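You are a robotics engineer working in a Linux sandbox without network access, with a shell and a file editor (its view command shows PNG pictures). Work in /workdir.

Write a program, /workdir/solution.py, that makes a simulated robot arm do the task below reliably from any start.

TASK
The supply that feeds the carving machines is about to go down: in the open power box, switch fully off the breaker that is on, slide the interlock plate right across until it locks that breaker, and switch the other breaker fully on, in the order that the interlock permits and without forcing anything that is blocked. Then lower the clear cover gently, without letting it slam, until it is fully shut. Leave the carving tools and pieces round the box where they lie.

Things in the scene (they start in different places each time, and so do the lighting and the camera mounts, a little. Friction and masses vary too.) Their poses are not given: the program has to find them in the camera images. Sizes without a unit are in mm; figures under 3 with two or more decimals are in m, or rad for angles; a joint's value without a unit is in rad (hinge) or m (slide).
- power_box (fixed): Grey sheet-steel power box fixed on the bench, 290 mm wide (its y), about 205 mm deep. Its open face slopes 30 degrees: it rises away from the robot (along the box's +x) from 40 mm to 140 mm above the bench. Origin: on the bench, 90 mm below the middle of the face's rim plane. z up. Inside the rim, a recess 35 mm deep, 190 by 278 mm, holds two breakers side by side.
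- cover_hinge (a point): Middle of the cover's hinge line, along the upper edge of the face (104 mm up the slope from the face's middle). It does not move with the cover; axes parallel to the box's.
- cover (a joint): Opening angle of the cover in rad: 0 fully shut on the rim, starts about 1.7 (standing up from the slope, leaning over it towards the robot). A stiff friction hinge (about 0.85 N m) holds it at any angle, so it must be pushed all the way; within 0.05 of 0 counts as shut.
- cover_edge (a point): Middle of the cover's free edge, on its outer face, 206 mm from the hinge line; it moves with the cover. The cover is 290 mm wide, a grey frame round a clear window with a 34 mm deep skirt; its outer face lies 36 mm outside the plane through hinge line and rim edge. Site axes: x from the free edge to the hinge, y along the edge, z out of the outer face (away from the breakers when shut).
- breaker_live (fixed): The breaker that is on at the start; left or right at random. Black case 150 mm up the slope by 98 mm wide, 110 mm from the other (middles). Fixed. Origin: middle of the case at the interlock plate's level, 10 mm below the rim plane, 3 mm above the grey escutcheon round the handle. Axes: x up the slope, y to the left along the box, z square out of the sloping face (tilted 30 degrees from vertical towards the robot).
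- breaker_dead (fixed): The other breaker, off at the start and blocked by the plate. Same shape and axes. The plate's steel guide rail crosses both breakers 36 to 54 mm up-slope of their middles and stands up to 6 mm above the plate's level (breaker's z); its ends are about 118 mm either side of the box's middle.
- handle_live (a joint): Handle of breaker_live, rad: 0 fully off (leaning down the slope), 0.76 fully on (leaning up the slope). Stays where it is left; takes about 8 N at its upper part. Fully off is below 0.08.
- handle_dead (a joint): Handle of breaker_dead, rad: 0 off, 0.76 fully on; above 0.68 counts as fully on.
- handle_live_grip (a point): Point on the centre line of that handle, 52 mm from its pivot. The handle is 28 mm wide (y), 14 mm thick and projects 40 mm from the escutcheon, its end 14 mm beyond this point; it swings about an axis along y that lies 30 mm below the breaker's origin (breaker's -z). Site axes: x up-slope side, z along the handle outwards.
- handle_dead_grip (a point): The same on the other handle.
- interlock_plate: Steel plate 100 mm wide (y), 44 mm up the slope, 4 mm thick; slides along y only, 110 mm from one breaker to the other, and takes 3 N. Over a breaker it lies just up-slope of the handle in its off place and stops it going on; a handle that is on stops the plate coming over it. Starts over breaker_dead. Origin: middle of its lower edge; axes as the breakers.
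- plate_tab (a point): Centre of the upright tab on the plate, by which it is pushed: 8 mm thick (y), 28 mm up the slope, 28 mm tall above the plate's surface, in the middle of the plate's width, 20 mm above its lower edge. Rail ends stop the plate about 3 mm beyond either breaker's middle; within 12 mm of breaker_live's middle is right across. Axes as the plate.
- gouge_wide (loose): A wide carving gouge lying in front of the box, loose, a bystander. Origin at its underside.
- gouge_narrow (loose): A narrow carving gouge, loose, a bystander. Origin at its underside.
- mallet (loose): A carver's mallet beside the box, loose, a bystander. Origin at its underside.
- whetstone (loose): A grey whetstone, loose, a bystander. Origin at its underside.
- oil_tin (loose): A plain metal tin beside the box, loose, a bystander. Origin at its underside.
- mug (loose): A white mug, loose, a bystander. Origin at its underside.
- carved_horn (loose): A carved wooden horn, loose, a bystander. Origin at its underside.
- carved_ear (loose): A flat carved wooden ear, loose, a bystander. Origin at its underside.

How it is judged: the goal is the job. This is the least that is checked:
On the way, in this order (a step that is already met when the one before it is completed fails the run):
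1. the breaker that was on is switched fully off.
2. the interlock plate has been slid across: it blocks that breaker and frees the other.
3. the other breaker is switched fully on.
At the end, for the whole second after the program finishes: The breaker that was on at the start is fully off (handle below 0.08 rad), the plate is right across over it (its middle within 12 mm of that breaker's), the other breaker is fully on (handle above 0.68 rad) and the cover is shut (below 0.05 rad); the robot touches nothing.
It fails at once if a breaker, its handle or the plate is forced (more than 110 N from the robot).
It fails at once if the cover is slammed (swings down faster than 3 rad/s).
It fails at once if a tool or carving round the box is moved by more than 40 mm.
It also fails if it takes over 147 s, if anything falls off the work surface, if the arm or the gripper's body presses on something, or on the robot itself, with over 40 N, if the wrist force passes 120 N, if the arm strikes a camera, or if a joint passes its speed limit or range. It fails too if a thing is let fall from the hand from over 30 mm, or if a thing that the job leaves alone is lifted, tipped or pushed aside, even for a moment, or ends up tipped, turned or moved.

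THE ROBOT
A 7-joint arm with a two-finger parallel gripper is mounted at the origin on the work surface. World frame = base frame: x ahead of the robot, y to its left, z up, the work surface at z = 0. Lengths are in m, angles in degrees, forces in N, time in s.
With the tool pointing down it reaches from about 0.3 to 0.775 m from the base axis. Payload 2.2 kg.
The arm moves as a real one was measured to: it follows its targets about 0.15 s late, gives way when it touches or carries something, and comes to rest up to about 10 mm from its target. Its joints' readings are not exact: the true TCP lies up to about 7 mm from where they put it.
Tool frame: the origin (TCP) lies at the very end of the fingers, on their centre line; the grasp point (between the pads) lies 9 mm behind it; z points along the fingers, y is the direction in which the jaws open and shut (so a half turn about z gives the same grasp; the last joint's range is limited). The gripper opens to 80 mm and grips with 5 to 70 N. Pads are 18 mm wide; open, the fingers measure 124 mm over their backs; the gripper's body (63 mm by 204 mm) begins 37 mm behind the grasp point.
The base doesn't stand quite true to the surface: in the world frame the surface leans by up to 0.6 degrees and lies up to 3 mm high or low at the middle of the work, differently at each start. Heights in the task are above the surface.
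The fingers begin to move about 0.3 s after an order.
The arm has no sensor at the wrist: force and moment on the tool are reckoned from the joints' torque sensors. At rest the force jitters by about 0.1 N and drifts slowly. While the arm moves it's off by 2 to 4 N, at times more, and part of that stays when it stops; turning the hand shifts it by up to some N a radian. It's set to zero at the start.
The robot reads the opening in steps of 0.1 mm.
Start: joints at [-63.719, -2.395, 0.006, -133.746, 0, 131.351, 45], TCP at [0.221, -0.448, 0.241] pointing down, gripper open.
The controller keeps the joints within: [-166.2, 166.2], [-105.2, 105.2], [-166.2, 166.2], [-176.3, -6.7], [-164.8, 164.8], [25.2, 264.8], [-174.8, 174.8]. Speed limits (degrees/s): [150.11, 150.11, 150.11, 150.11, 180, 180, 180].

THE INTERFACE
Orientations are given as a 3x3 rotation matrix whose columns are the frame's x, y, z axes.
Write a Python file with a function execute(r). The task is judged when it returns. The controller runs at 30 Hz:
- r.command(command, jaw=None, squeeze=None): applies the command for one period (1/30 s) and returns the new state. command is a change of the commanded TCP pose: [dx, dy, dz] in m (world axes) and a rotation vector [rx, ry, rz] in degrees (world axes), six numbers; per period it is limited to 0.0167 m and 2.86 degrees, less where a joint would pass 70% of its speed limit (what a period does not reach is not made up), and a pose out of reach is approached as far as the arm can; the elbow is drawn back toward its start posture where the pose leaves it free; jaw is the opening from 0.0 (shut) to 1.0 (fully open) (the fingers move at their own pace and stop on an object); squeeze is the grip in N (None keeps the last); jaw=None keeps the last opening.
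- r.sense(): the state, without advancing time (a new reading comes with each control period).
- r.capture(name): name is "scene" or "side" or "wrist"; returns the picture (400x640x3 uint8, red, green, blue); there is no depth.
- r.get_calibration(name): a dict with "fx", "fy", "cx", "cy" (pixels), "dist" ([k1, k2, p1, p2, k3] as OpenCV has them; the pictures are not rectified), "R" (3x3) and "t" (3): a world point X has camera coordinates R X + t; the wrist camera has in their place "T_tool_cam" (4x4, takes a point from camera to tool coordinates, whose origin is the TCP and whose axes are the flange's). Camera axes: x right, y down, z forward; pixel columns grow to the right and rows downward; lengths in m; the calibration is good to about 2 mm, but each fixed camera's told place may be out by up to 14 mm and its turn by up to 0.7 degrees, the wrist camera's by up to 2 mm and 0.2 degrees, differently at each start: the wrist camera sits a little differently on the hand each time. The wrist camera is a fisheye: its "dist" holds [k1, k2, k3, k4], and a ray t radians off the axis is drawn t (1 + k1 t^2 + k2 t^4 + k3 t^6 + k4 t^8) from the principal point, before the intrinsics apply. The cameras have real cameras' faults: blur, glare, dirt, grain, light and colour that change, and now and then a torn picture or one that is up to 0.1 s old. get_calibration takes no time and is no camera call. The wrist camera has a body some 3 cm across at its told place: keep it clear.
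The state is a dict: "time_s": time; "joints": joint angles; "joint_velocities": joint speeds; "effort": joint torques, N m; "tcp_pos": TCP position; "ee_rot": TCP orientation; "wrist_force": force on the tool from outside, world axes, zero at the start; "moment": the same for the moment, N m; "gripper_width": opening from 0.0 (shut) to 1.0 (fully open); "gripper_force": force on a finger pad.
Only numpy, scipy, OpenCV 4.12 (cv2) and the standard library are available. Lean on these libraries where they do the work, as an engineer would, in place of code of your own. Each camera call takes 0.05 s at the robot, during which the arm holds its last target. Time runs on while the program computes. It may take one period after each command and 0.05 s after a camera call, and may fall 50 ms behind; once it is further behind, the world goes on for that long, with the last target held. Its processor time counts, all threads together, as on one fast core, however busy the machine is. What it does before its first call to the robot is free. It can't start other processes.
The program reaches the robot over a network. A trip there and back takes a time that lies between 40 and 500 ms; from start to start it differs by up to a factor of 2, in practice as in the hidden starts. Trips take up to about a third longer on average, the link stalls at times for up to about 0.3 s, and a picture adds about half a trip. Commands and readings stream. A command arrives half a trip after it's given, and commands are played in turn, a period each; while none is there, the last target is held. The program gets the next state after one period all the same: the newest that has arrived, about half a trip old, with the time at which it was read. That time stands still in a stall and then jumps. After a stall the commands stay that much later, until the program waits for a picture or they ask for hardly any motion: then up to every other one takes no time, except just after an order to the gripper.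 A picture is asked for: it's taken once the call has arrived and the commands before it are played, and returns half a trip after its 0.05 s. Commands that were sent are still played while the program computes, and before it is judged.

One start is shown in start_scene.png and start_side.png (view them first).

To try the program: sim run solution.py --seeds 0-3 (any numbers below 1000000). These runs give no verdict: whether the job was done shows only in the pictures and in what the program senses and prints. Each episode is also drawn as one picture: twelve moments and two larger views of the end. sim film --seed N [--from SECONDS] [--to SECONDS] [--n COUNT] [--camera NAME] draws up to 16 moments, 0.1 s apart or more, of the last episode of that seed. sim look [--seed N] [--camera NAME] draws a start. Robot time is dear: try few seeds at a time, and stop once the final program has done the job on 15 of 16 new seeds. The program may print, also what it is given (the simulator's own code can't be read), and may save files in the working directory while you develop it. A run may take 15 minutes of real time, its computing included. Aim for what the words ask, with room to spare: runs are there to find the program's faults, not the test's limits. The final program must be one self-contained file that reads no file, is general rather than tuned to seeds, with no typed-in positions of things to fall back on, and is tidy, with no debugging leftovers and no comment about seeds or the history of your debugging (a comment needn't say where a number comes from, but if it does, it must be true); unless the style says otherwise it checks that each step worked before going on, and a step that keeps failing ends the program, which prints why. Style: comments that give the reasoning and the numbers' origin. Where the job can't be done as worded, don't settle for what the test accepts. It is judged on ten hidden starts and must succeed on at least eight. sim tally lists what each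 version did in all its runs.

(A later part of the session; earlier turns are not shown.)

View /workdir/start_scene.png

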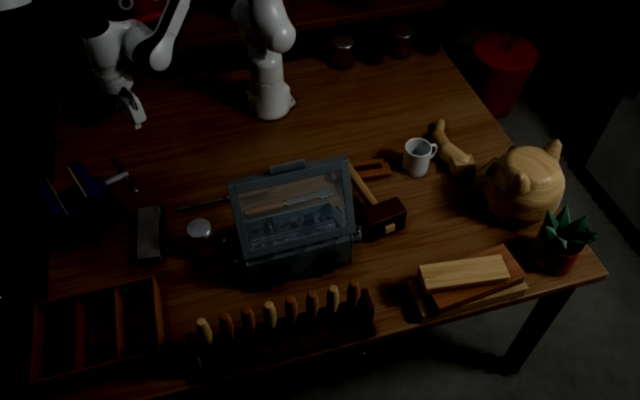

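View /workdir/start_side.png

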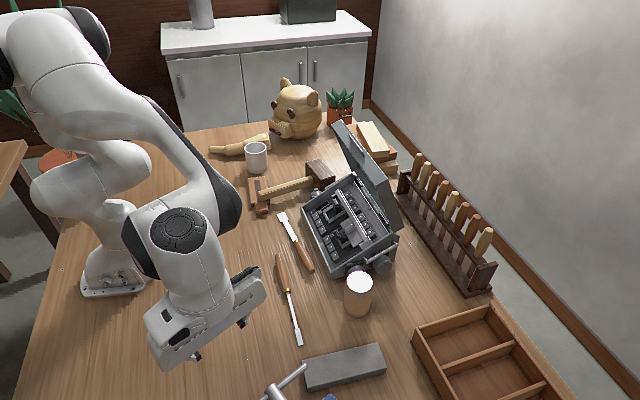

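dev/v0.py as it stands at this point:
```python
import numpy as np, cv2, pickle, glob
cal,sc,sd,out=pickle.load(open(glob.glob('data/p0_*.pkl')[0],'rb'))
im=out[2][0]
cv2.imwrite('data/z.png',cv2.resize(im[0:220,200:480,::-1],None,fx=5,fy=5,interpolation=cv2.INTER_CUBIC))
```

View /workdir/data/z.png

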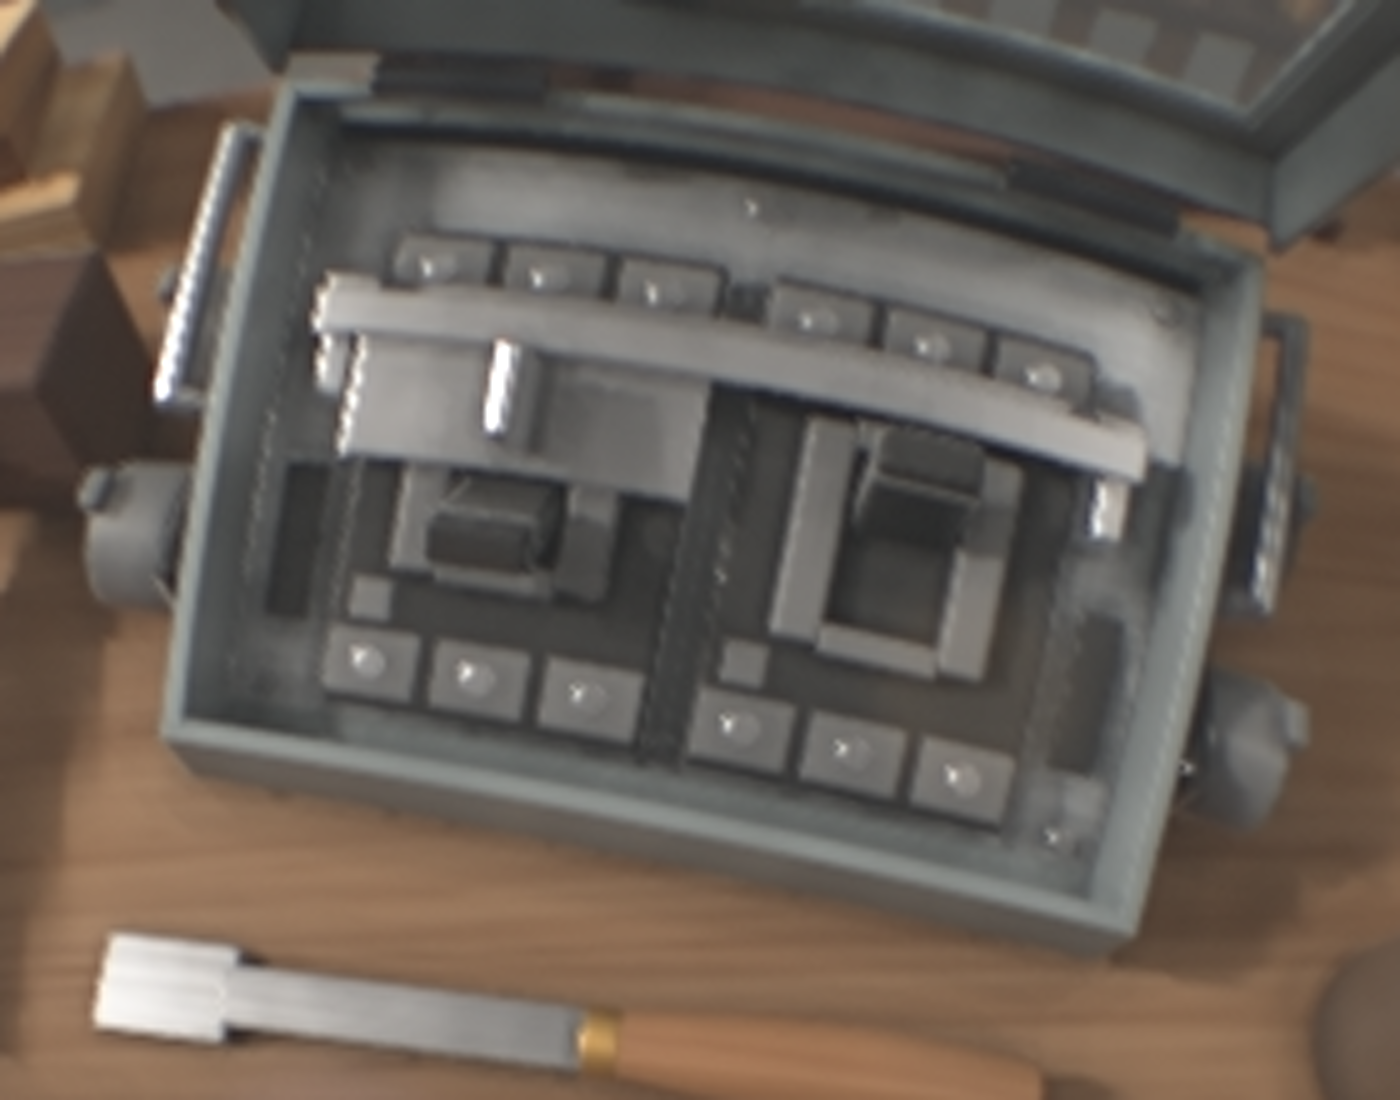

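```bash
cd /workdir; cat > dev/v1.py <<'E'
import numpy as np, cv2, pickle, glob
from scipy.spatial.transform import Rotation as Ro
from scipy.optimize import least_squares
np.set_printoptions(precision=4,suppress=True)
cal,sc,sd,out=pickle.load(open(glob.glob('data/p0_*.pkl')[0],'rb'))
c=cal['wrist']
def Twc(s):
    T=np.eye(4);T[:3,:3]=s['ee_rot'];T[:3,3]=s['tcp_pos'];return T@c['T_tool_cam']
def proj(T,X):
    p=(X-T[:3,3])@T[:3,:3]; rr=np.hypot(p[...,0],p[...,1]); t=np.arctan2(rr,p[...,2]); k=c['dist']
    d=t*(1+k[0]*t**2+k[1]*t**4+k[2]*t**6+k[3]*t**8)/rr
    return np.stack([c['fx']*p[...,0]*d+c['cx'],c['fy']*p[...,1]*d+c['cy']],-1)
def face(q):
    R=Ro.from_euler('ZYX',[q[2],-np.pi/6+q[4],q[5]]).as_matrix(); return R,np.array([q[0],q[1],.09+q[3]])
px=(np.array([[283,85],[1262,262],[1135,935],[163,738]])+.5)/5-.5+[200,0]
M=np.array([[101,145,0],[101,-145,0],[-101,-145,0],[-101,145,0]])/1e3
T=Twc(out[2][1])
def f(q):
    R,t=face(q);return (proj(T,M@R.T+t)-px).ravel()
o=least_squares(f,[.6,0,0,0,0,0]);print(o.x,o.fun)
o3=least_squares(lambda q:f(np.r_[q,0,0,0]),[.6,0,0]);print(o3.x,o3.fun)
R,t=face(o.x)
k=4
s,y=np.meshgrid(np.arange(120,-120,-1/k),np.arange(160,-160,-1/k),indexing='ij')
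X=np.stack([s,y,0*s-13],-1)/1e3@R.T+t
m=proj(T,X).astype('f4'); w=cv2.remap(out[2][0],m[...,0],m[...,1],cv2.INTER_CUBIC)
for a in range(-100,101,20): cv2.line(w,(0,(120-a)*k),(15,(120-a)*k),(255,0,0));cv2.putText(w,str(a),(15,(120-a)*k+4),0,.4,(255,255,0))
cv2.imwrite('data/z.png',w[:,:,::-1]); print((T[:3,3]-t)@R)
E
python3 dev/v1.py
```

View /workdir/data/z.png

```text
[ 0.6179 -0.0444 -0.2078  0.0018 -0.0023 -0.0183] [-0.9574  1.1728  0.8954  1.0809  0.4963 -0.9434 -0.4404 -1.0408]
[ 0.6186 -0.0456 -0.2068] [-0.5329  1.1907  0.1168  2.076   0.2054 -1.5589 -0.0728 -0.724 ]
[-0.0451 -0.0142  0.3368]
```

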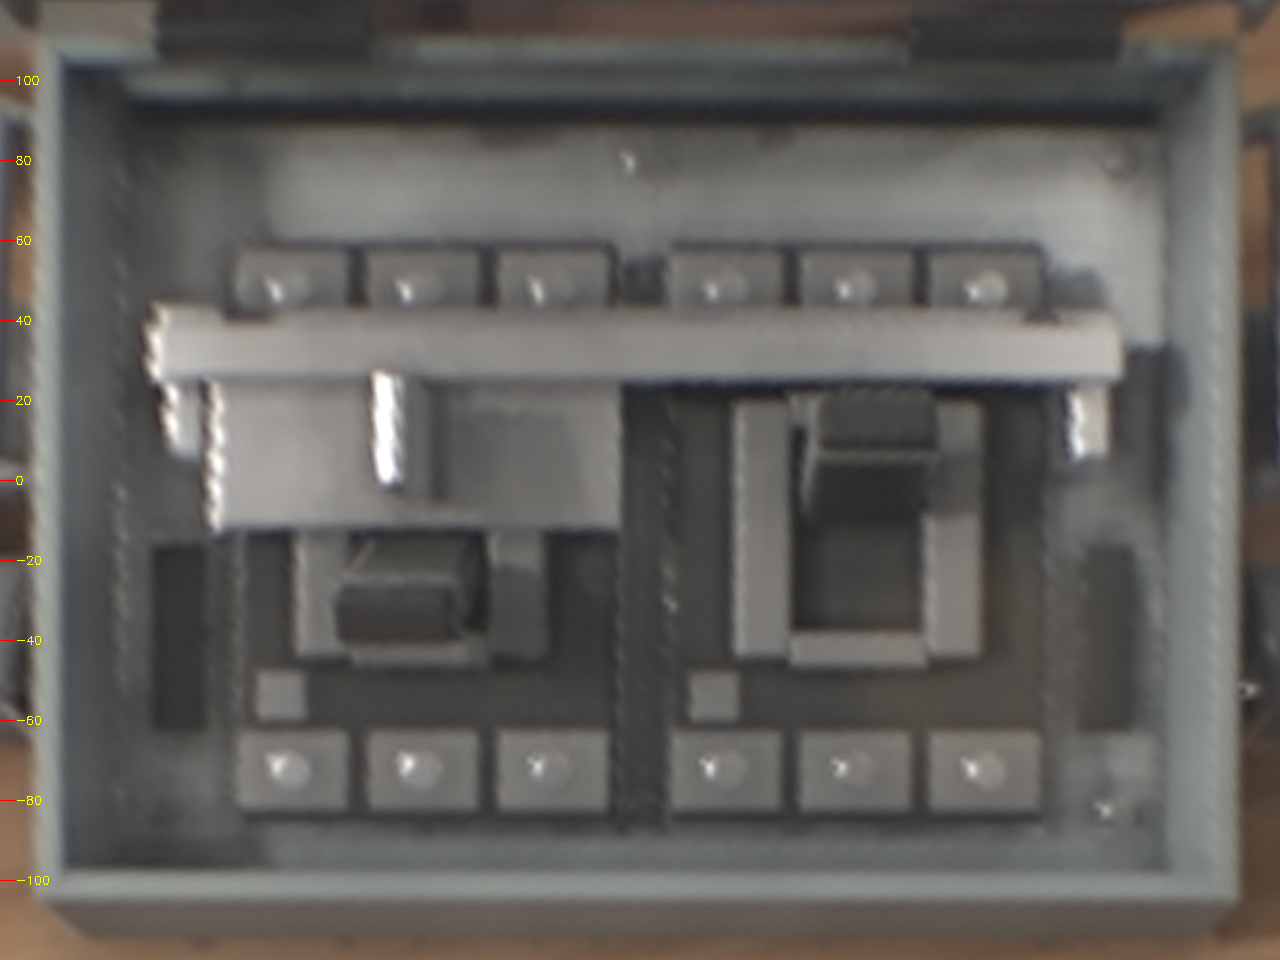

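```bash
cd /workdir; cat > dev/percep.py <<'E'
import cv2
import numpy as np
from scipy.optimize import least_squares
from scipy.spatial.transform import Rotation

MM = 1e-3
SLOPE = np.radians(30)
FACE_HEIGHT = 90
BREAKER_S, BREAKER_Y = -12, 55
PAD_H, ESC_H = -18.5, -13

class Face:
    def __init__(self, pose):
        self.pose = np.array(pose, float)
        x, y, yaw, dz, pitch, roll = self.pose
        self.R = Rotation.from_euler("ZYX", [yaw, pitch - SLOPE, roll]).as_matrix()
        self.origin = np.array([x, y, FACE_HEIGHT * MM + dz])
    def world(self, p):
        return np.asarray(p, float) * MM @ self.R.T + self.origin
    def local(self, p):
        return (np.asarray(p) - self.origin) @ self.R / MM

class View:
    def __init__(self, rgb, state, cal):
        self.cal = cal
        tool = np.eye(4)
        tool[:3, :3], tool[:3, 3] = state["ee_rot"], state["tcp_pos"]
        self.T = tool @ cal["T_tool_cam"]
        grey = cv2.cvtColor(rgb, cv2.COLOR_RGB2GRAY).astype(np.float32)
        self.log = np.log(cv2.GaussianBlur(grey, (0, 0), 0.7) + 8)
    def project(self, points):
        c = self.cal
        p = (points - self.T[:3, 3]) @ self.T[:3, :3]
        off = np.maximum(np.hypot(p[..., 0], p[..., 1]), 1e-9)
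        t = np.arctan2(off, p[..., 2])
        scale = t * np.polyval(np.r_[c["dist"][::-1], 1], t * t) / off
        return p[..., :2] * scale[..., None] * [c["fx"], c["fy"]] + [c["cx"], c["cy"]]
    def sample(self, points):
        px = self.project(points).astype(np.float32)
        flat = px.reshape(len(px), -1, 2)
        return cv2.remap(self.log, flat, None, cv2.INTER_LINEAR, borderMode=cv2.BORDER_REPLICATE).reshape(px.shape[:-1])

def edge(a, b, h, light, count, signed=True):
    f = (np.arange(count) + 0.5) / count
    return [[*(np.array(a) + k * (np.array(b) - np.array(a))), h, *light, 0, signed] for k in f]

def face_edges():
    rows = []
    for side in (-1, 1):
        y0 = side * BREAKER_Y
        for y in y0 + np.array([-33, 0, 33]):
            for k in (-1, 1):
                rows += edge((-82, y + 14 * k), (-64, y + 14 * k), PAD_H, (0, -k), 2)
                rows += edge((48, y + 14 * k), (59, y + 14 * k), PAD_H, (0, -k), 1)
            rows += edge((-63, y - 12), (-63, y + 12), PAD_H, (-1, 0), 2)
            rows += edge((-83.5, y - 12), (-83.5, y + 12), PAD_H, (1, 0), 2)
            rows += edge((59.5, y - 12), (59.5, y + 12), PAD_H, (-1, 0), 2)
        for k in (-1, 1):
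            rows += edge((-42, y0 + 31 * k), (-16, y0 + 31 * k), ESC_H, (0, -k), 3)
            rows += edge((-44, y0 + 19 * k), (-44, y0 + 29 * k), ESC_H, (1, 0), 1)
        rows += edge((-90, side * 145), (90, side * 145), 0, (0, -side), 10, False)
    rows += edge((-101, -135), (-101, 135), 0, (1, 0), 12, False)
    rows += edge((24, -105), (24, 105), -4, (1, 0), 10, False)
    return np.array(rows, float)
EDGES = face_edges()

def contrast(diff, signed):
    d = np.clip(diff / 0.25, -1, 1)
    return np.where(signed, d, np.abs(d) - 0.3)

def search_face(view):
    cell = 2.5 * MM
    pad = 76
    xs, ys = np.arange(0.40, 0.85, cell), np.arange(-0.35, 0.35, cell)
    gx, gy = np.meshgrid(xs[0] + cell * np.arange(-pad, len(xs) + pad), ys[0] + cell * np.arange(-pad, len(ys) + pad), indexing="ij")
    layers = {}
    def layer(p):
        level = round(p[2] / (2*MM))
        if level not in layers:
            layers[level] = view.sample(np.dstack([gx, gy, np.full_like(gx, level * 2*MM)]))
        i, j = np.rint(p[:2] / cell).astype(int) + pad
        return layers[level][i:i + len(xs), j:j + len(ys)]
    best = (-np.inf, None)
    E=EDGES
    for yaw in np.radians(np.arange(-36, 37, 2)):
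        face = Face([0, 0, yaw, 0, 0, 0])
        score = np.zeros((len(xs), len(ys)), np.float32)
        for light, dark, signed in zip(face.world(E[:, :3] + 3 * E[:, 3:6]), face.world(E[:, :3] - 3 * E[:, 3:6]), E[:, 6]):
            d = np.clip((layer(light) - layer(dark)) * 4, -1, 1)
            score += d if signed else np.abs(d) - 0.3
        i, j = np.unravel_index(score.argmax(), score.shape)
        if score[i, j] > best[0]:
            best = (score[i, j], Face([xs[i], ys[j], yaw, 0, 0, 0]))
    return best[1], best[0] / len(E)

def measure(view,face,E,reach):
    points, normals, signed = E[:, :3], E[:, 3:6], E[:, 6] > 0
    along = np.cross(normals, [0, 0, 1])
    steps = np.arange(-reach - 1, reach + 1.01, 0.25)
    grid = points[:, None, None] + steps[None, :, None, None] * normals[:, None, None] + np.array([-2, 0, 2])[None, None, :, None] * along[:, None, None]
    profile = np.exp(view.sample(face.world(grid))).mean(2)
    rise = (profile[:, 8:] - profile[:, :-8])/profile.mean(1,keepdims=True)
    rise = np.where(signed[:, None], rise, np.abs(rise))
    k = rise.argmax(1)
    found = (rise.max(1) > 0.05) & (k > 0) & (k < rise.shape[1] - 1)
    return steps[4:-4][k],found

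def refine_face(view, face):
    points, normals = EDGES[:, :3], EDGES[:, 3:6]
    for reach in (5, 4, 3, 2.5):
        off,found=measure(view,face,EDGES,reach)
        p, n = points[found], normals[found]
        seen = view.project(face.world(p + off[found, None] * n))
        t = view.project(face.world(p + np.cross(n, [0, 0, 1]))) - view.project(face.world(p))
        across = t[:, ::-1] * [1, -1] / np.linalg.norm(t, axis=1, keepdims=True)
        def residual(pose):
            miss = ((view.project(Face(pose).world(p)) - seen) * across).sum(1)
            return np.r_[miss, 0.5 * pose[3:] / [0.007, 0.015, 0.015]]
        fit = least_squares(residual, face.pose, loss="soft_l1", f_scale=0.5, x_scale=0.01)
        face = Face(fit.x)
    return face, np.sum(np.abs(fit.fun[:-3]) < 1.0) / len(EDGES)
E
cat > dev/v2.py <<'E'
import sys;sys.path.insert(0,'dev')
from percep import *
import pickle,glob,time
np.set_printoptions(precision=4,suppress=True)
cal,sc,sd,out=pickle.load(open(glob.glob('data/p0_*.pkl')[0],'rb'))
for im,s in out:
    v=View(im,s,cal['wrist']);t=time.process_time()
    f,sc=search_face(v);t1=time.process_time();g,q=refine_face(v,f)
    print(f.pose,sc,g.pose,q,t1-t,time.process_time()-t1)
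E
python3 dev/v2.py
```

```text
[ 0.605  -0.05   -0.2094  0.      0.      0.    ] 0.42492995 [ 0.607  -0.0488 -0.213  -0.0041  0.0037 -0.008 ] 0.7769230769230769 1.289375741 0.045673606999999894
[ 0.6175 -0.0475 -0.2094  0.      0.      0.    ] 0.7728277 [ 0.6164 -0.0484 -0.2118  0.0011 -0.002  -0.0132] 1.0 1.210316513 0.04925843899999993
[ 0.6175 -0.045  -0.2094  0.      0.      0.    ] 0.7897916 [ 0.6179 -0.044  -0.2097  0.0013 -0.0021 -0.0113] 1.0 1.2584771199999998 0.04563307500000047
```

```bash
cd /workdir; cat > dev/logwrap.py <<'E'

# ---- development logging ----
import pickle as _pk, time as _tm
class _Log:
    def __init__(s, r): s.r=r; s.states=[]; s.pics=[]
    def command(s, c, jaw=None, squeeze=None):
        st=s.r.command(c, jaw=jaw, squeeze=squeeze); s.states.append((np.array(c),st)); return st
    def sense(s): return s.r.sense()
    def get_calibration(s,n): return s.r.get_calibration(n)
    def capture(s,n):
        im=s.r.capture(n); s.pics.append((n,im,s.r.sense())); return im
_execute=execute
NOTES=[]
def execute(r):
    L=_Log(r)
    try: _execute(L)
    finally:
        name='data/log_%d.pkl'%(int(_tm.time()*100)%10**9)
        _pk.dump(dict(cal=r.get_calibration('wrist'),states=L.states,pics=L.pics,notes=NOTES),open(name,'wb')); print(name)
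E
cat > dev/m1.py <<'E'
np.set_printoptions(precision=4,suppress=True)
def tool_rotation(tilt, yaw=0):
    return Rotation.from_euler("ZY", [yaw, -np.radians(tilt)]).as_matrix() @ np.diag([1., -1, -1])
class Arm:
    def __init__(self, r):
        self.r=r; self.state=r.sense()
        self.pos=np.array(self.state['tcp_pos']); self.rot=np.array(self.state['ee_rot'])
    def step(self,dp=np.zeros(3),dr=np.zeros(3)):
        self.state=self.r.command(np.r_[dp,np.degrees(dr)],jaw=0.0)
        self.pos=self.pos+dp; self.rot=Rotation.from_rotvec(dr).as_matrix()@self.rot
    def wait(self,t):
        for _ in range(int(t*30)): self.step()
    def move(self,p,R,v=0.15):
        d=p-self.pos; rv=Rotation.from_matrix(R@self.rot.T).as_rotvec()
        n=int(30*max(np.linalg.norm(d)/v,np.linalg.norm(rv)/0.5,0.4))
        for k in np.diff((1-np.cos(np.linspace(0,np.pi,n+1)))/2): self.step(d*k,rv*k)
def execute(r):
    a=Arm(r); cal=r.get_calibration('wrist')
    def look():
        a.wait(0.8); im=r.capture('wrist'); s=r.sense(); print(round(s['time_s'],1),'err',np.array(s['tcp_pos'])-a.pos,np.round(s['joints']),np.round(s['wrist_force'],1));return View(im,s,cal)
    a.move(np.array([.33,-.2,.33]),tool_rotation(15,-.4),.2)
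    a.move(np.array([.40,0,.31]),tool_rotation(32),.2)
    v=look(); f,sc=search_face(v); f,q=refine_face(v,f); print(f.pose,sc,q)
    if q<.7: return
    for p in [(-62,0,100),(-62,50,70),(-62,-50,70),(0,0,50)]:
        a.move(f.world(p),tool_rotation(42,f.pose[2]),.1)
        v=look(); f,q=refine_face(v,f); f,q=refine_face(v,f); print(f.pose,q)
    # small-step response
    for d in [(0,0,.003),(0,0,.003),(0,0,-.003),(0,0,-.003),(0,.003,0),(0,.003,0),(0,-.003,0),(0,-.003,0)]:
        a.move(a.pos+d,a.rot); a.wait(.5)
    a.move(f.world((-110,0,130)),tool_rotation(60,f.pose[2]),.1);look()
E
cat dev/percep.py dev/m1.py dev/logwrap.py > dev/t.py; sim run dev/t.py --seeds 0-1
```

```text
seed 0: ran (26.03 s, 0.86 s of it while the program computed)
  peaks (forces smoothed over 0.04 s; joint_speed as a share of its limit): {'wrist_N': 1.47, 'joint_speed': 0.63}
  printed:
    3.7 err [-0.004  -0.0014 -0.0012] [ -11.  -41.   15. -168.   22.  157.   31.] [-3.8 -1.9 -2.5]
    [ 0.6401 -0.0544 -0.2546  0.0049  0.0058 -0.0145] 0.68347293 0.9
    8.0 err [-0.0017 -0.0016 -0.0026] [  -8.   18.   16. -148.   38.  211.   25.] [-2.8  0.  -2.9]
    [ 0.6428 -0.0516 -0.2534  0.0055 -0.0088 -0.0098] 0.7461538461538462
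    10.0 err [-0.0029 -0.0022  0.0037] [  15.   25.   -1. -142.   39.  210.   32.] [-4.2 -2.6 -2.4]
    [ 0.6441 -0.0514 -0.2535  0.0055  0.0032 -0.0067] 0.7461538461538462
    12.3 err [-0.0005 -0.0019 -0.0046] [   1.   22.   -5. -148.   12.  211.   43.] [-2.6 -0.4 -3.4]
    [ 0.6435 -0.0518 -0.2516  0.0071 -0.005  -0.0048] 0.5
    14.6 err [-0.0063 -0.0007  0.0037] [  12.   25.  -11. -137.   18.  203.   43.] [-4.3 -0.2 -2.5]
    [ 0.6395 -0.0541 -0.2462  0.0044 -0.0057 -0.0117] 0.6692307692307692
    24.6 err [-0.003  -0.0017 -0.0002] [  21.   26.  -13. -160.   18.  241.   53.] [-1.6 -2.7 -4.1]
    data/log_921489286.pkl
seed 1: ran (26.91 s, 0.94 s of it while the program computed)
  peaks (forces smoothed over 0.04 s; joint_speed as a share of its limit): {'wrist_N': 1.48, 'joint_speed': 0.7}
  printed:
    3.8 err [-0.0039 -0.0013 -0.0012] [ -11.  -41.   15. -168.   22.  157.   31.] [-1.3  3.6  1.7]
    [ 0.6509 -0.0715  0.2517  0.0032  0.0084 -0.0213] 0.59149754 0.8692307692307693
    8.4 err [-0.0258  0.0126  0.0233] [  96.  -27. -104. -151.   25.  195.  -11.] [-1.3  3.6  3.1]
    [ 0.651  -0.0716  0.2555  0.0021  0.0019 -0.0222] 0.7846153846153846
    10.5 err [-0.0251  0.0125  0.0243] [ 111.  -31. -112. -151.   26.  204.  -11.] [-1.2  4.4  2.4]
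    [ 0.653  -0.0706  0.2537  0.0032  0.0017 -0.0208] 0.7461538461538462
    13.0 err [-0.0247  0.0118  0.0256] [ 104.  -33. -116. -143.   25.  196.  -19.] [-1.1  4.2  2.7]
    [ 0.6494 -0.0729  0.2555  0.0007  0.0001 -0.0231] 0.7461538461538462
    15.3 err [-0.0218  0.0136  0.021 ] [ 120.  -33. -122. -136.   30.  196.  -17.] [-1.2  5.5  1.1]
    [ 0.6515 -0.074   0.2578  0.0021 -0.0072 -0.0315] 0.676923076923077
    25.4 err [-0.0204  0.0133  0.018 ] [  80.  -54. -105. -162.    3.  216.  -22.] [-1.1  3.9  1.1]
    data/log_921489181.pkl
seed 0 drawn, picture: /workdir/pics/film_3_0.png
seed 1 drawn, picture: /workdir/pics/film_3_1.png
2 run
```

```bash
cd /workdir; cat > dev/v3.py <<'E'
import sys;sys.path.insert(0,'dev')
from percep import *
import pickle,glob,time
np.set_printoptions(precision=4,suppress=True,linewidth=150)
cols=[]
for fn in ['data/log_921489286.pkl','data/log_921489181.pkl']:
    L=pickle.load(open(fn,'rb'))
    cols.append(np.vstack([p[1] for p in L['pics'][:5]]))
    P=np.array(L['states'][0][1]['tcp_pos'])
    for i,(c,s) in enumerate(L['states']):
        P=P+c[:3]
        if (i%10==0 and i<220) or (i>400 and i%9==0 and i<620): print(i,round(s['time_s'],2),np.round(1e3*P,1),np.round(1e3*(np.array(s['tcp_pos'])-P),1),np.round(s['joints']),np.round(s['wrist_force'],1))
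cv2.imwrite('data/z.png',np.hstack(cols)[:,:,::-1])
E
python3 dev/v3.py; python3 -c "import matplotlib"
```

View /workdir/data/z.png

View /workdir/pics/film_3_1.png

```text
0 0.0 [ 221.1 -446.9  240.5] [-0.1 -0.3 -0.1] [ -64.   -2.    0. -134.   -0.  131.   45.] [0. 0. 0.]
10 0.19 [ 236.2 -412.5  253. ] [-15.3 -34.7 -12.6] [ -64.   -2.    0. -134.    0.  131.   45.] [-0.  -0.1  0. ]
20 0.54 [ 269.8 -336.5  280.5] [ -42.3 -103.5  -40.4] [ -63.   -3.    1. -135.   -0.  131.   45.] [-2.5 -2.7 -1.1]
30 0.88 [ 306.  -254.5  310.2] [ -46.3 -126.1  -47.4] [ -59.  -12.    3. -141.    2.  131.   41.] [-2.3 -0.5 -0.7]
40 1.2 [ 327.9 -204.8  328.3] [-35.3 -93.8 -34.4] [ -52.  -25.    6. -149.    5.  131.   36.] [-1.9 -0.3 -1.9]
50 1.52 [ 336.3 -182.1  328.2] [-15.1 -46.1  -8.8] [ -44.  -34.    8. -154.    8.  131.   32.] [-3.2 -0.8 -0.4]
60 1.87 [366.8 -94.9 319.5] [ -37.7 -105.4    9.1] [ -40.  -38.    8. -156.    8.  131.   31.] [-3.3 -1.2 -2.1]
70 2.19 [395.6 -12.6 311.3] [ -44.9 -140.4    9.3] [ -33.  -39.    9. -159.   11.  136.   31.] [-3.6 -3.  -0.5]
80 2.54 [400.   0. 310.] [-16.2 -46.6   1.3] [ -18.  -42.   13. -166.   19.  149.   31.] [-4.5 -1.  -2.5]
90 2.87 [400.   0. 310.] [-5.2 -1.1 -0.6] [ -11.  -42.   15. -168.   22.  157.   31.] [-5.2 -2.5 -2.3]
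100 4.52 [400.1  -0.  309.9] [-4.1 -1.3 -1.1] [ -11.  -41.   15. -168.   22.  157.   31.] [-3.8 -1.9 -2.5]
110 4.86 [410.   -1.9 298.7] [-13.9   0.6  10.2] [ -11.  -41.   15. -168.   22.  157.   31.] [-3.9 -1.9 -2.5]
120 5.19 [434.1  -6.6 271.4] [-36.2   4.1  35.8] [ -11.  -41.   15. -168.   22.  159.   31.] [-5.8 -2.5 -0.4]
130 5.53 [466.8 -12.8 234.5] [-55.    6.9  53.1] [ -11.  -35.   16. -169.   23.  166.   31.] [-4.6 -1.8 -1.8]
140 5.87 [500.3 -19.3 196.6] [-62.9   9.7  59. ] [ -12.  -23.   18. -167.   23.  179.   32.] [-3.8 -0.5 -1. ]
150 6.19 [526.6 -24.3 166.8] [-57.8   9.4  50.9] [ -26.   -9.   33. -163.   27.  191.   32.] [-3.5 -2.  -1.7]
160 6.53 [539.7 -26.9 152. ] [-36.3   7.   38.8] [ -33.    6.   43. -155.   44.  203.   17.] [-3.8 -1.4 -2.2]
170 6.87 [540.5 -27.  151.1] [-15.2   0.9   7.1] [ -25.   16.   35. -149.   44.  210.   16.] [-4.9  1.1 -2.8]
180 7.2 [540.5 -27.  151.1] [-6.9 -0.8 -0.6] [ -19.   18.   28. -148.   42.  211.   18.] [-4.3  0.6 -2. ]
190 8.1 [542.4 -23.9 149.3] [-3.6 -4.6 -0.8] [  -8.   18.   16. -148.   38.  211.   25.] [-2.4  0.3 -2.9]
200 8.43 [564.4  11.4 128.8] [-25.6 -40.2  19.7] [  -8.   18.   16. -148.   38.  211.   25.] [-2.9 -0.1 -2.4]
210 8.77 [569.6  19.7 123.9] [-25.9 -27.6  22. ] [  -3.   19.   13. -147.   38.  211.   26.] [-3.4 -2.6 -2.7]
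405 17.13 [619.1 -45.2 143.2] [-4.4 -1.5  3.8] [  15.   25.  -14. -137.   17.  202.   45.] [-4.2 -0.6 -3.2]
414 17.43 [619.1 -45.2 142.8] [-4.4 -1.1  4. ] [  15.   25.  -14. -137.   17.  202.   45.] [-4.1 -1.4 -3.6]
423 17.73 [619.1 -45.2 140.2] [-4.2 -1.4  6.6] [  15.   25.  -14. -137.   16.  202.   46.] [-4.7 -1.5 -4.4]
432 18.01 [619.1 -45.2 140.2] [-4.3 -1.3  6.1] [  15.   25.  -14. -137.   16.  202.   46.] [-3.9 -1.4 -3.4]
441 18.32 [619.1 -44.8 140.2] [-5.  -1.5  3.2] [  15.   25.  -14. -137.   16.  202.   46.] [-3.2 -1.9 -3. ]
450 18.62 [619.1 -42.2 140.2] [-4.9 -4.2  3.2] [  15.   25.  -15. -137.   16.  202.   46.] [-3.2 -1.7 -2.7]
459 18.92 [619.1 -42.2 140.2] [-4.8 -3.4  3.4] [  15.   25.  -15. -137.   15.  202.   46.] [-2.4 -2.8 -2.7]
468 19.23 [619.1 -41.8 140.2] [-4.6 -1.1  3.6] [  16.   26.  -15. -137.   15.  202.   47.] [-2.1 -2.1 -3.1]
477 19.53 [619.1 -39.2 140.2] [-4.6 -4.3  3.6] [  16.   26.  -15. -137.   15.  202.   47.] [-2.5 -1.9 -3.6]
486 19.82 [619.1 -39.2 140.2] [-4.5 -3.3  3.6] [  16.   26.  -15. -137.   15.  202.   47.] [-2.7 -2.3 -3.1]
495 20.11 [619.1 -39.7 140.2] [-4.3 -0.2  3.6] [  17.   26.  -16. -137.   15.  202.   47.] [-2.8 -1.  -2.4]
504 20.43 [619.1 -42.2 140.2] [-4.3  1.7  3.7] [  17.   26.  -16. -137.   15.  202.   47.] [-2.7 -1.4 -2.9]
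513 20.73 [619.1 -42.2 140.2] [-4.4  1.   3.7] [  17.   26.  -16. -137.   15.  202.   47.] [-2.  -0.3 -2.9]
522 21.03 [619.1 -42.7 140.2] [-4.4 -0.2  3.8] [  17.   26.  -16. -137.   15.  202.   47.] [-3.1 -0.1 -2.9]
531 21.32 [619.1 -45.2 140.2] [-4.4  2.5  3.8] [  17.   26.  -16. -137.   15.  202.   47.] [-3.3 -0.  -2.7]
540 21.62 [619.1 -45.2 140.2] [-4.3  1.6  3.9] [  17.   26.  -16. -137.   15.  202.   47.] [-2.9 -0.1 -3.6]
549 21.93 [617.3 -44.8 140.4] [-2.5 -0.   3.8] [  17.   26.  -16. -137.   15.  202.   48.] [-2.6  1.1 -3.1]
558 22.23 [592.5 -39.  142.4] [22.3 -5.8  1.8] [  17.   26.  -16. -137.   15.  202.   48.] [-2.7  1.1 -3.3]
567 22.52 [549.  -28.8 145.8] [ 61.8 -16.7  -4.9] [  17.   26.  -16. -137.   15.  202.   48.] [-1.1  0.7 -2.5]
576 22.82 [506.7 -18.8 149.2] [ 75.2 -21.  -12.3] [  18.   26.  -16. -143.   15.  212.   49.] [-1.5  0.2 -2.8]
585 23.13 [484.9 -13.7 151. ] [ 49.5 -13.4 -11.7] [  19.   26.  -15. -152.   15.  227.   51.] [-0.6 -0.4 -4.6]
594 23.43 [484.1 -13.5 151. ] [11.  -4.3 -4. ] [  20.   26.  -14. -158.   17.  237.   52.] [-1.9 -1.  -3.5]
603 23.73 [484.1 -13.5 151. ] [-3.  -1.6 -0.4] [  21.   26.  -13. -160.   18.  241.   53.] [-1.7 -2.9 -3.5]
0 0.0 [ 221.  -446.9  240.5] [-0.1 -0.3 -0.1] [ -64.   -2.    0. -134.    0.  131.   45.] [0. 0. 0.]
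10 0.17 [ 236.2 -412.5  252.9] [-15.3 -34.7 -12.6] [ -64.   -2.    0. -134.   -0.  131.   45.] [-0. -0. -0.]
20 0.47 [ 269.8 -336.5  280.5] [ -47.7 -109.8  -40.4] [ -64.   -2.    0. -134.   -0.  131.   45.] [-0.7 -0.3  0.7]
30 0.83 [ 306.  -254.5  310.2] [ -57.6 -149.4  -56.9] [ -61.   -8.    2. -139.    1.  131.   43.] [ 1.3 -0.5 -0.4]
40 1.16 [ 327.9 -204.8  328.3] [ -43.1 -116.4  -42.8] [ -54.  -21.    5. -147.    4.  131.   37.] [0.8 0.4 0. ]
50 1.5 [ 336.3 -182.1  328.2] [-19.7 -57.7 -12.9] [ -45.  -33.    7. -154.    8.  131.   33.] [1.  1.9 0.3]
60 1.83 [366.8 -94.9 319.5] [ -38.  -107.4    9. ] [ -40.  -38.    8. -156.    8.  131.   31.] [-1.   1.8  0.1]
70 2.16 [395.6 -12.6 311.3] [ -52.9 -159.8   11.6] [ -35.  -39.    8. -158.   10.  134.   31.] [-1.   0.8 -0.3]
80 2.49 [400.   0. 310.] [-23.3 -72.4   3.5] [ -22.  -42.   12. -165.   17.  145.   31.] [-0.2  3.7  0.7]
90 2.83 [400.   0. 310.] [-6.5 -4.5 -0.2] [ -12.  -42.   15. -168.   21.  156.   31.] [-0.1  4.1  0.8]
100 4.62 [400.1  -0.  309.9] [-4.  -1.3 -1.1] [ -11.  -41.   15. -168.   22.  157.   31.] [-1.5  3.7  1.7]
110 4.93 [408.7  -5.5 300.7] [-12.7   4.2   8.2] [ -11.  -41.   15. -168.   22.  157.   31.] [-1.6  3.7  1.8]
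120 5.28 [430.2 -19.1 277.8] [-33.6  17.5  31. ] [ -11.  -41.   15. -168.   22.  158.   30.] [-1.5  4.5  1.9]
130 5.62 [460.3 -38.1 245.7] [-55.2  27.   51.9] [ -11.  -37.   14. -169.   23.  162.   27.] [-2.5  4.5  2.5]
140 5.95 [493.3 -59.  210.5] [-68.9  34.2  63.8] [  -5.  -28.    6. -167.   26.  172.   18.] [-2.2  5.2  2. ]
150 6.28 [522.9 -77.7 179.1] [-68.4  35.6  64.9] [  20.  -18.  -21. -163.   35.  181.    3.] [-2.5  4.6  0.6]
160 6.62 [543.2 -90.5 157.4] [-65.4  36.   66. ] [  53.  -16.  -55. -159.   37.  188.   -5.] [-0.9  4.8  2.2]
170 6.93 [550.4 -95.1 149.7] [-48.   22.   52.8] [  80.  -18.  -86. -155.   30.  192.   -7.] [0.7 4.9 2.4]
180 7.29 [550.4 -95.1 149.7] [-32.   12.7  30.1] [  93.  -24. -101. -152.   26.  195.  -10.] [-1.9  3.8  2.6]
190 7.62 [550.4 -95.1 149.7] [-26.3  12.1  23.1] [  96.  -27. -104. -151.   25.  195.  -11.] [-2.3  4.3  2.2]
200 8.64 [551.1 -80.9 141.7] [-26.5  -1.5  31.3] [  96.  -27. -104. -151.   25.  195.  -11.] [-1.3  3.6  3.1]
210 8.97 [552.7 -44.5 121.2] [-28.1 -38.   51.8] [  96.  -27. -104. -151.   25.  195.  -11.] [-1.5  3.6  3.1]
405 17.72 [624.9 -78.1 137. ] [-20.   11.4  23.8] [ 120.  -32. -122. -136.   30.  196.  -16.] [-1.6  5.   0.5]
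414 18.02 [624.9 -78.1 137. ] [-20.   11.7  23.8] [ 120.  -32. -122. -136.   30.  196.  -16.] [-1.9  5.   0.7]
423 18.32 [624.9 -78.1 135.1] [-20.   11.9  25.7] [ 120.  -32. -122. -136.   30.  196.  -16.] [-1.7  4.5  1. ]
432 18.6 [624.9 -78.1 134. ] [-20.   11.9  26.8] [ 120.  -32. -122. -136.   30.  196.  -16.] [-1.7  4.5  1. ]
441 18.92 [624.9 -78.1 134. ] [-20.5  11.7  25.7] [ 120.  -32. -122. -136.   30.  196.  -16.] [-1.   3.5  2. ]
450 19.21 [624.9 -76.2 134. ] [-20.9   9.9  24.9] [ 120.  -32. -123. -136.   30.  196.  -16.] [-0.7  2.6  2. ]
459 19.51 [624.9 -75.1 134. ] [-20.9   8.8  24.9] [ 120.  -32. -123. -136.   30.  196.  -16.] [-0.5  2.5  2. ]
468 19.8 [624.9 -75.1 134. ] [-20.7  10.8  24.9] [ 120.  -32. -123. -136.   30.  196.  -16.] [-1.2  1.7  1.3]
477 20.11 [624.9 -73.2 134. ] [-20.6  10.3  24.6] [ 120.  -32. -123. -136.   30.  196.  -16.] [-1.2  1.6  0.9]
486 20.41 [624.9 -72.1 134. ] [-20.6   9.1  24.6] [ 120.  -32. -123. -136.   30.  196.  -16.] [-1.2  1.9  1. ]
495 20.72 [624.9 -72.1 134. ] [-20.5  11.4  24.5] [ 121.  -32. -123. -136.   30.  196.  -16.] [-1.3  0.8  2.8]
504 20.98 [624.9 -74.  134. ] [-20.4  14.4  24.4] [ 121.  -32. -123. -137.   30.  196.  -16.] [-1.2  0.9  2.1]
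513 21.31 [624.9 -75.1 134. ] [-20.5  15.4  24.3] [ 121.  -32. -123. -137.   30.  196.  -16.] [-1.   0.8  2. ]
522 21.6 [624.9 -75.1 134. ] [-20.7  14.2  23.8] [ 121.  -32. -123. -137.   30.  196.  -16.] [-0.1  2.2  2.5]
531 21.92 [624.9 -77.  134. ] [-20.9  15.2  23.4] [ 121.  -32. -123. -137.   30.  196.  -16.] [-0.7  3.   2.5]
540 22.21 [624.9 -78.1 134. ] [-20.9  16.4  23.4] [ 121.  -32. -123. -137.   30.  196.  -16.] [-0.8  2.9  2.3]
549 22.52 [624.9 -78.1 134. ] [-21.2  15.   22.8] [ 121.  -32. -123. -137.   30.  196.  -16.] [-0.9  3.6  2.9]
558 22.82 [615.3 -80.5 135.1] [-11.9  16.8  21.4] [ 121.  -32. -123. -137.   30.  196.  -16.] [-1.1  4.5  3. ]
567 23.12 [580.1 -89.5 139. ] [23.4 25.7 17.5] [ 121.  -32. -123. -137.   30.  196.  -16.] [-1.   4.7  3.1]
576 23.42 [ 535.2 -100.8  144. ] [59.2 32.4 11.8] [ 118.  -32. -121. -138.   29.  196.  -16.] [2.1 4.6 1.5]
585 23.72 [ 502.2 -109.2  147.7] [51.5 29.   4.8] [ 106.  -36. -113. -146.   23.  203.  -16.] [-0.   4.1  2. ]
594 24.0 [ 495.1 -111.   148.5] [17.1 19.1  5.3] [  93.  -43. -108. -155.   13.  211.  -17.] [-0.1  4.1  1. ]
603 24.31 [ 495.1 -111.   148.5] [-15.3  11.7  11.4] [  83.  -50. -106. -161.    5.  215.  -20.] [-1.6  4.   0.6]
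612 24.62 [ 495.1 -111.   148.5] [-21.1  12.1  16.6] [  80.  -54. -105. -162.    3.  216.  -22.] [-0.7  3.5  0.4]
Traceback (most recent call last):
  File "<string>", line 1, in <module>
    import matplotlib
ModuleNotFoundError: No module named 'matplotlib'
```

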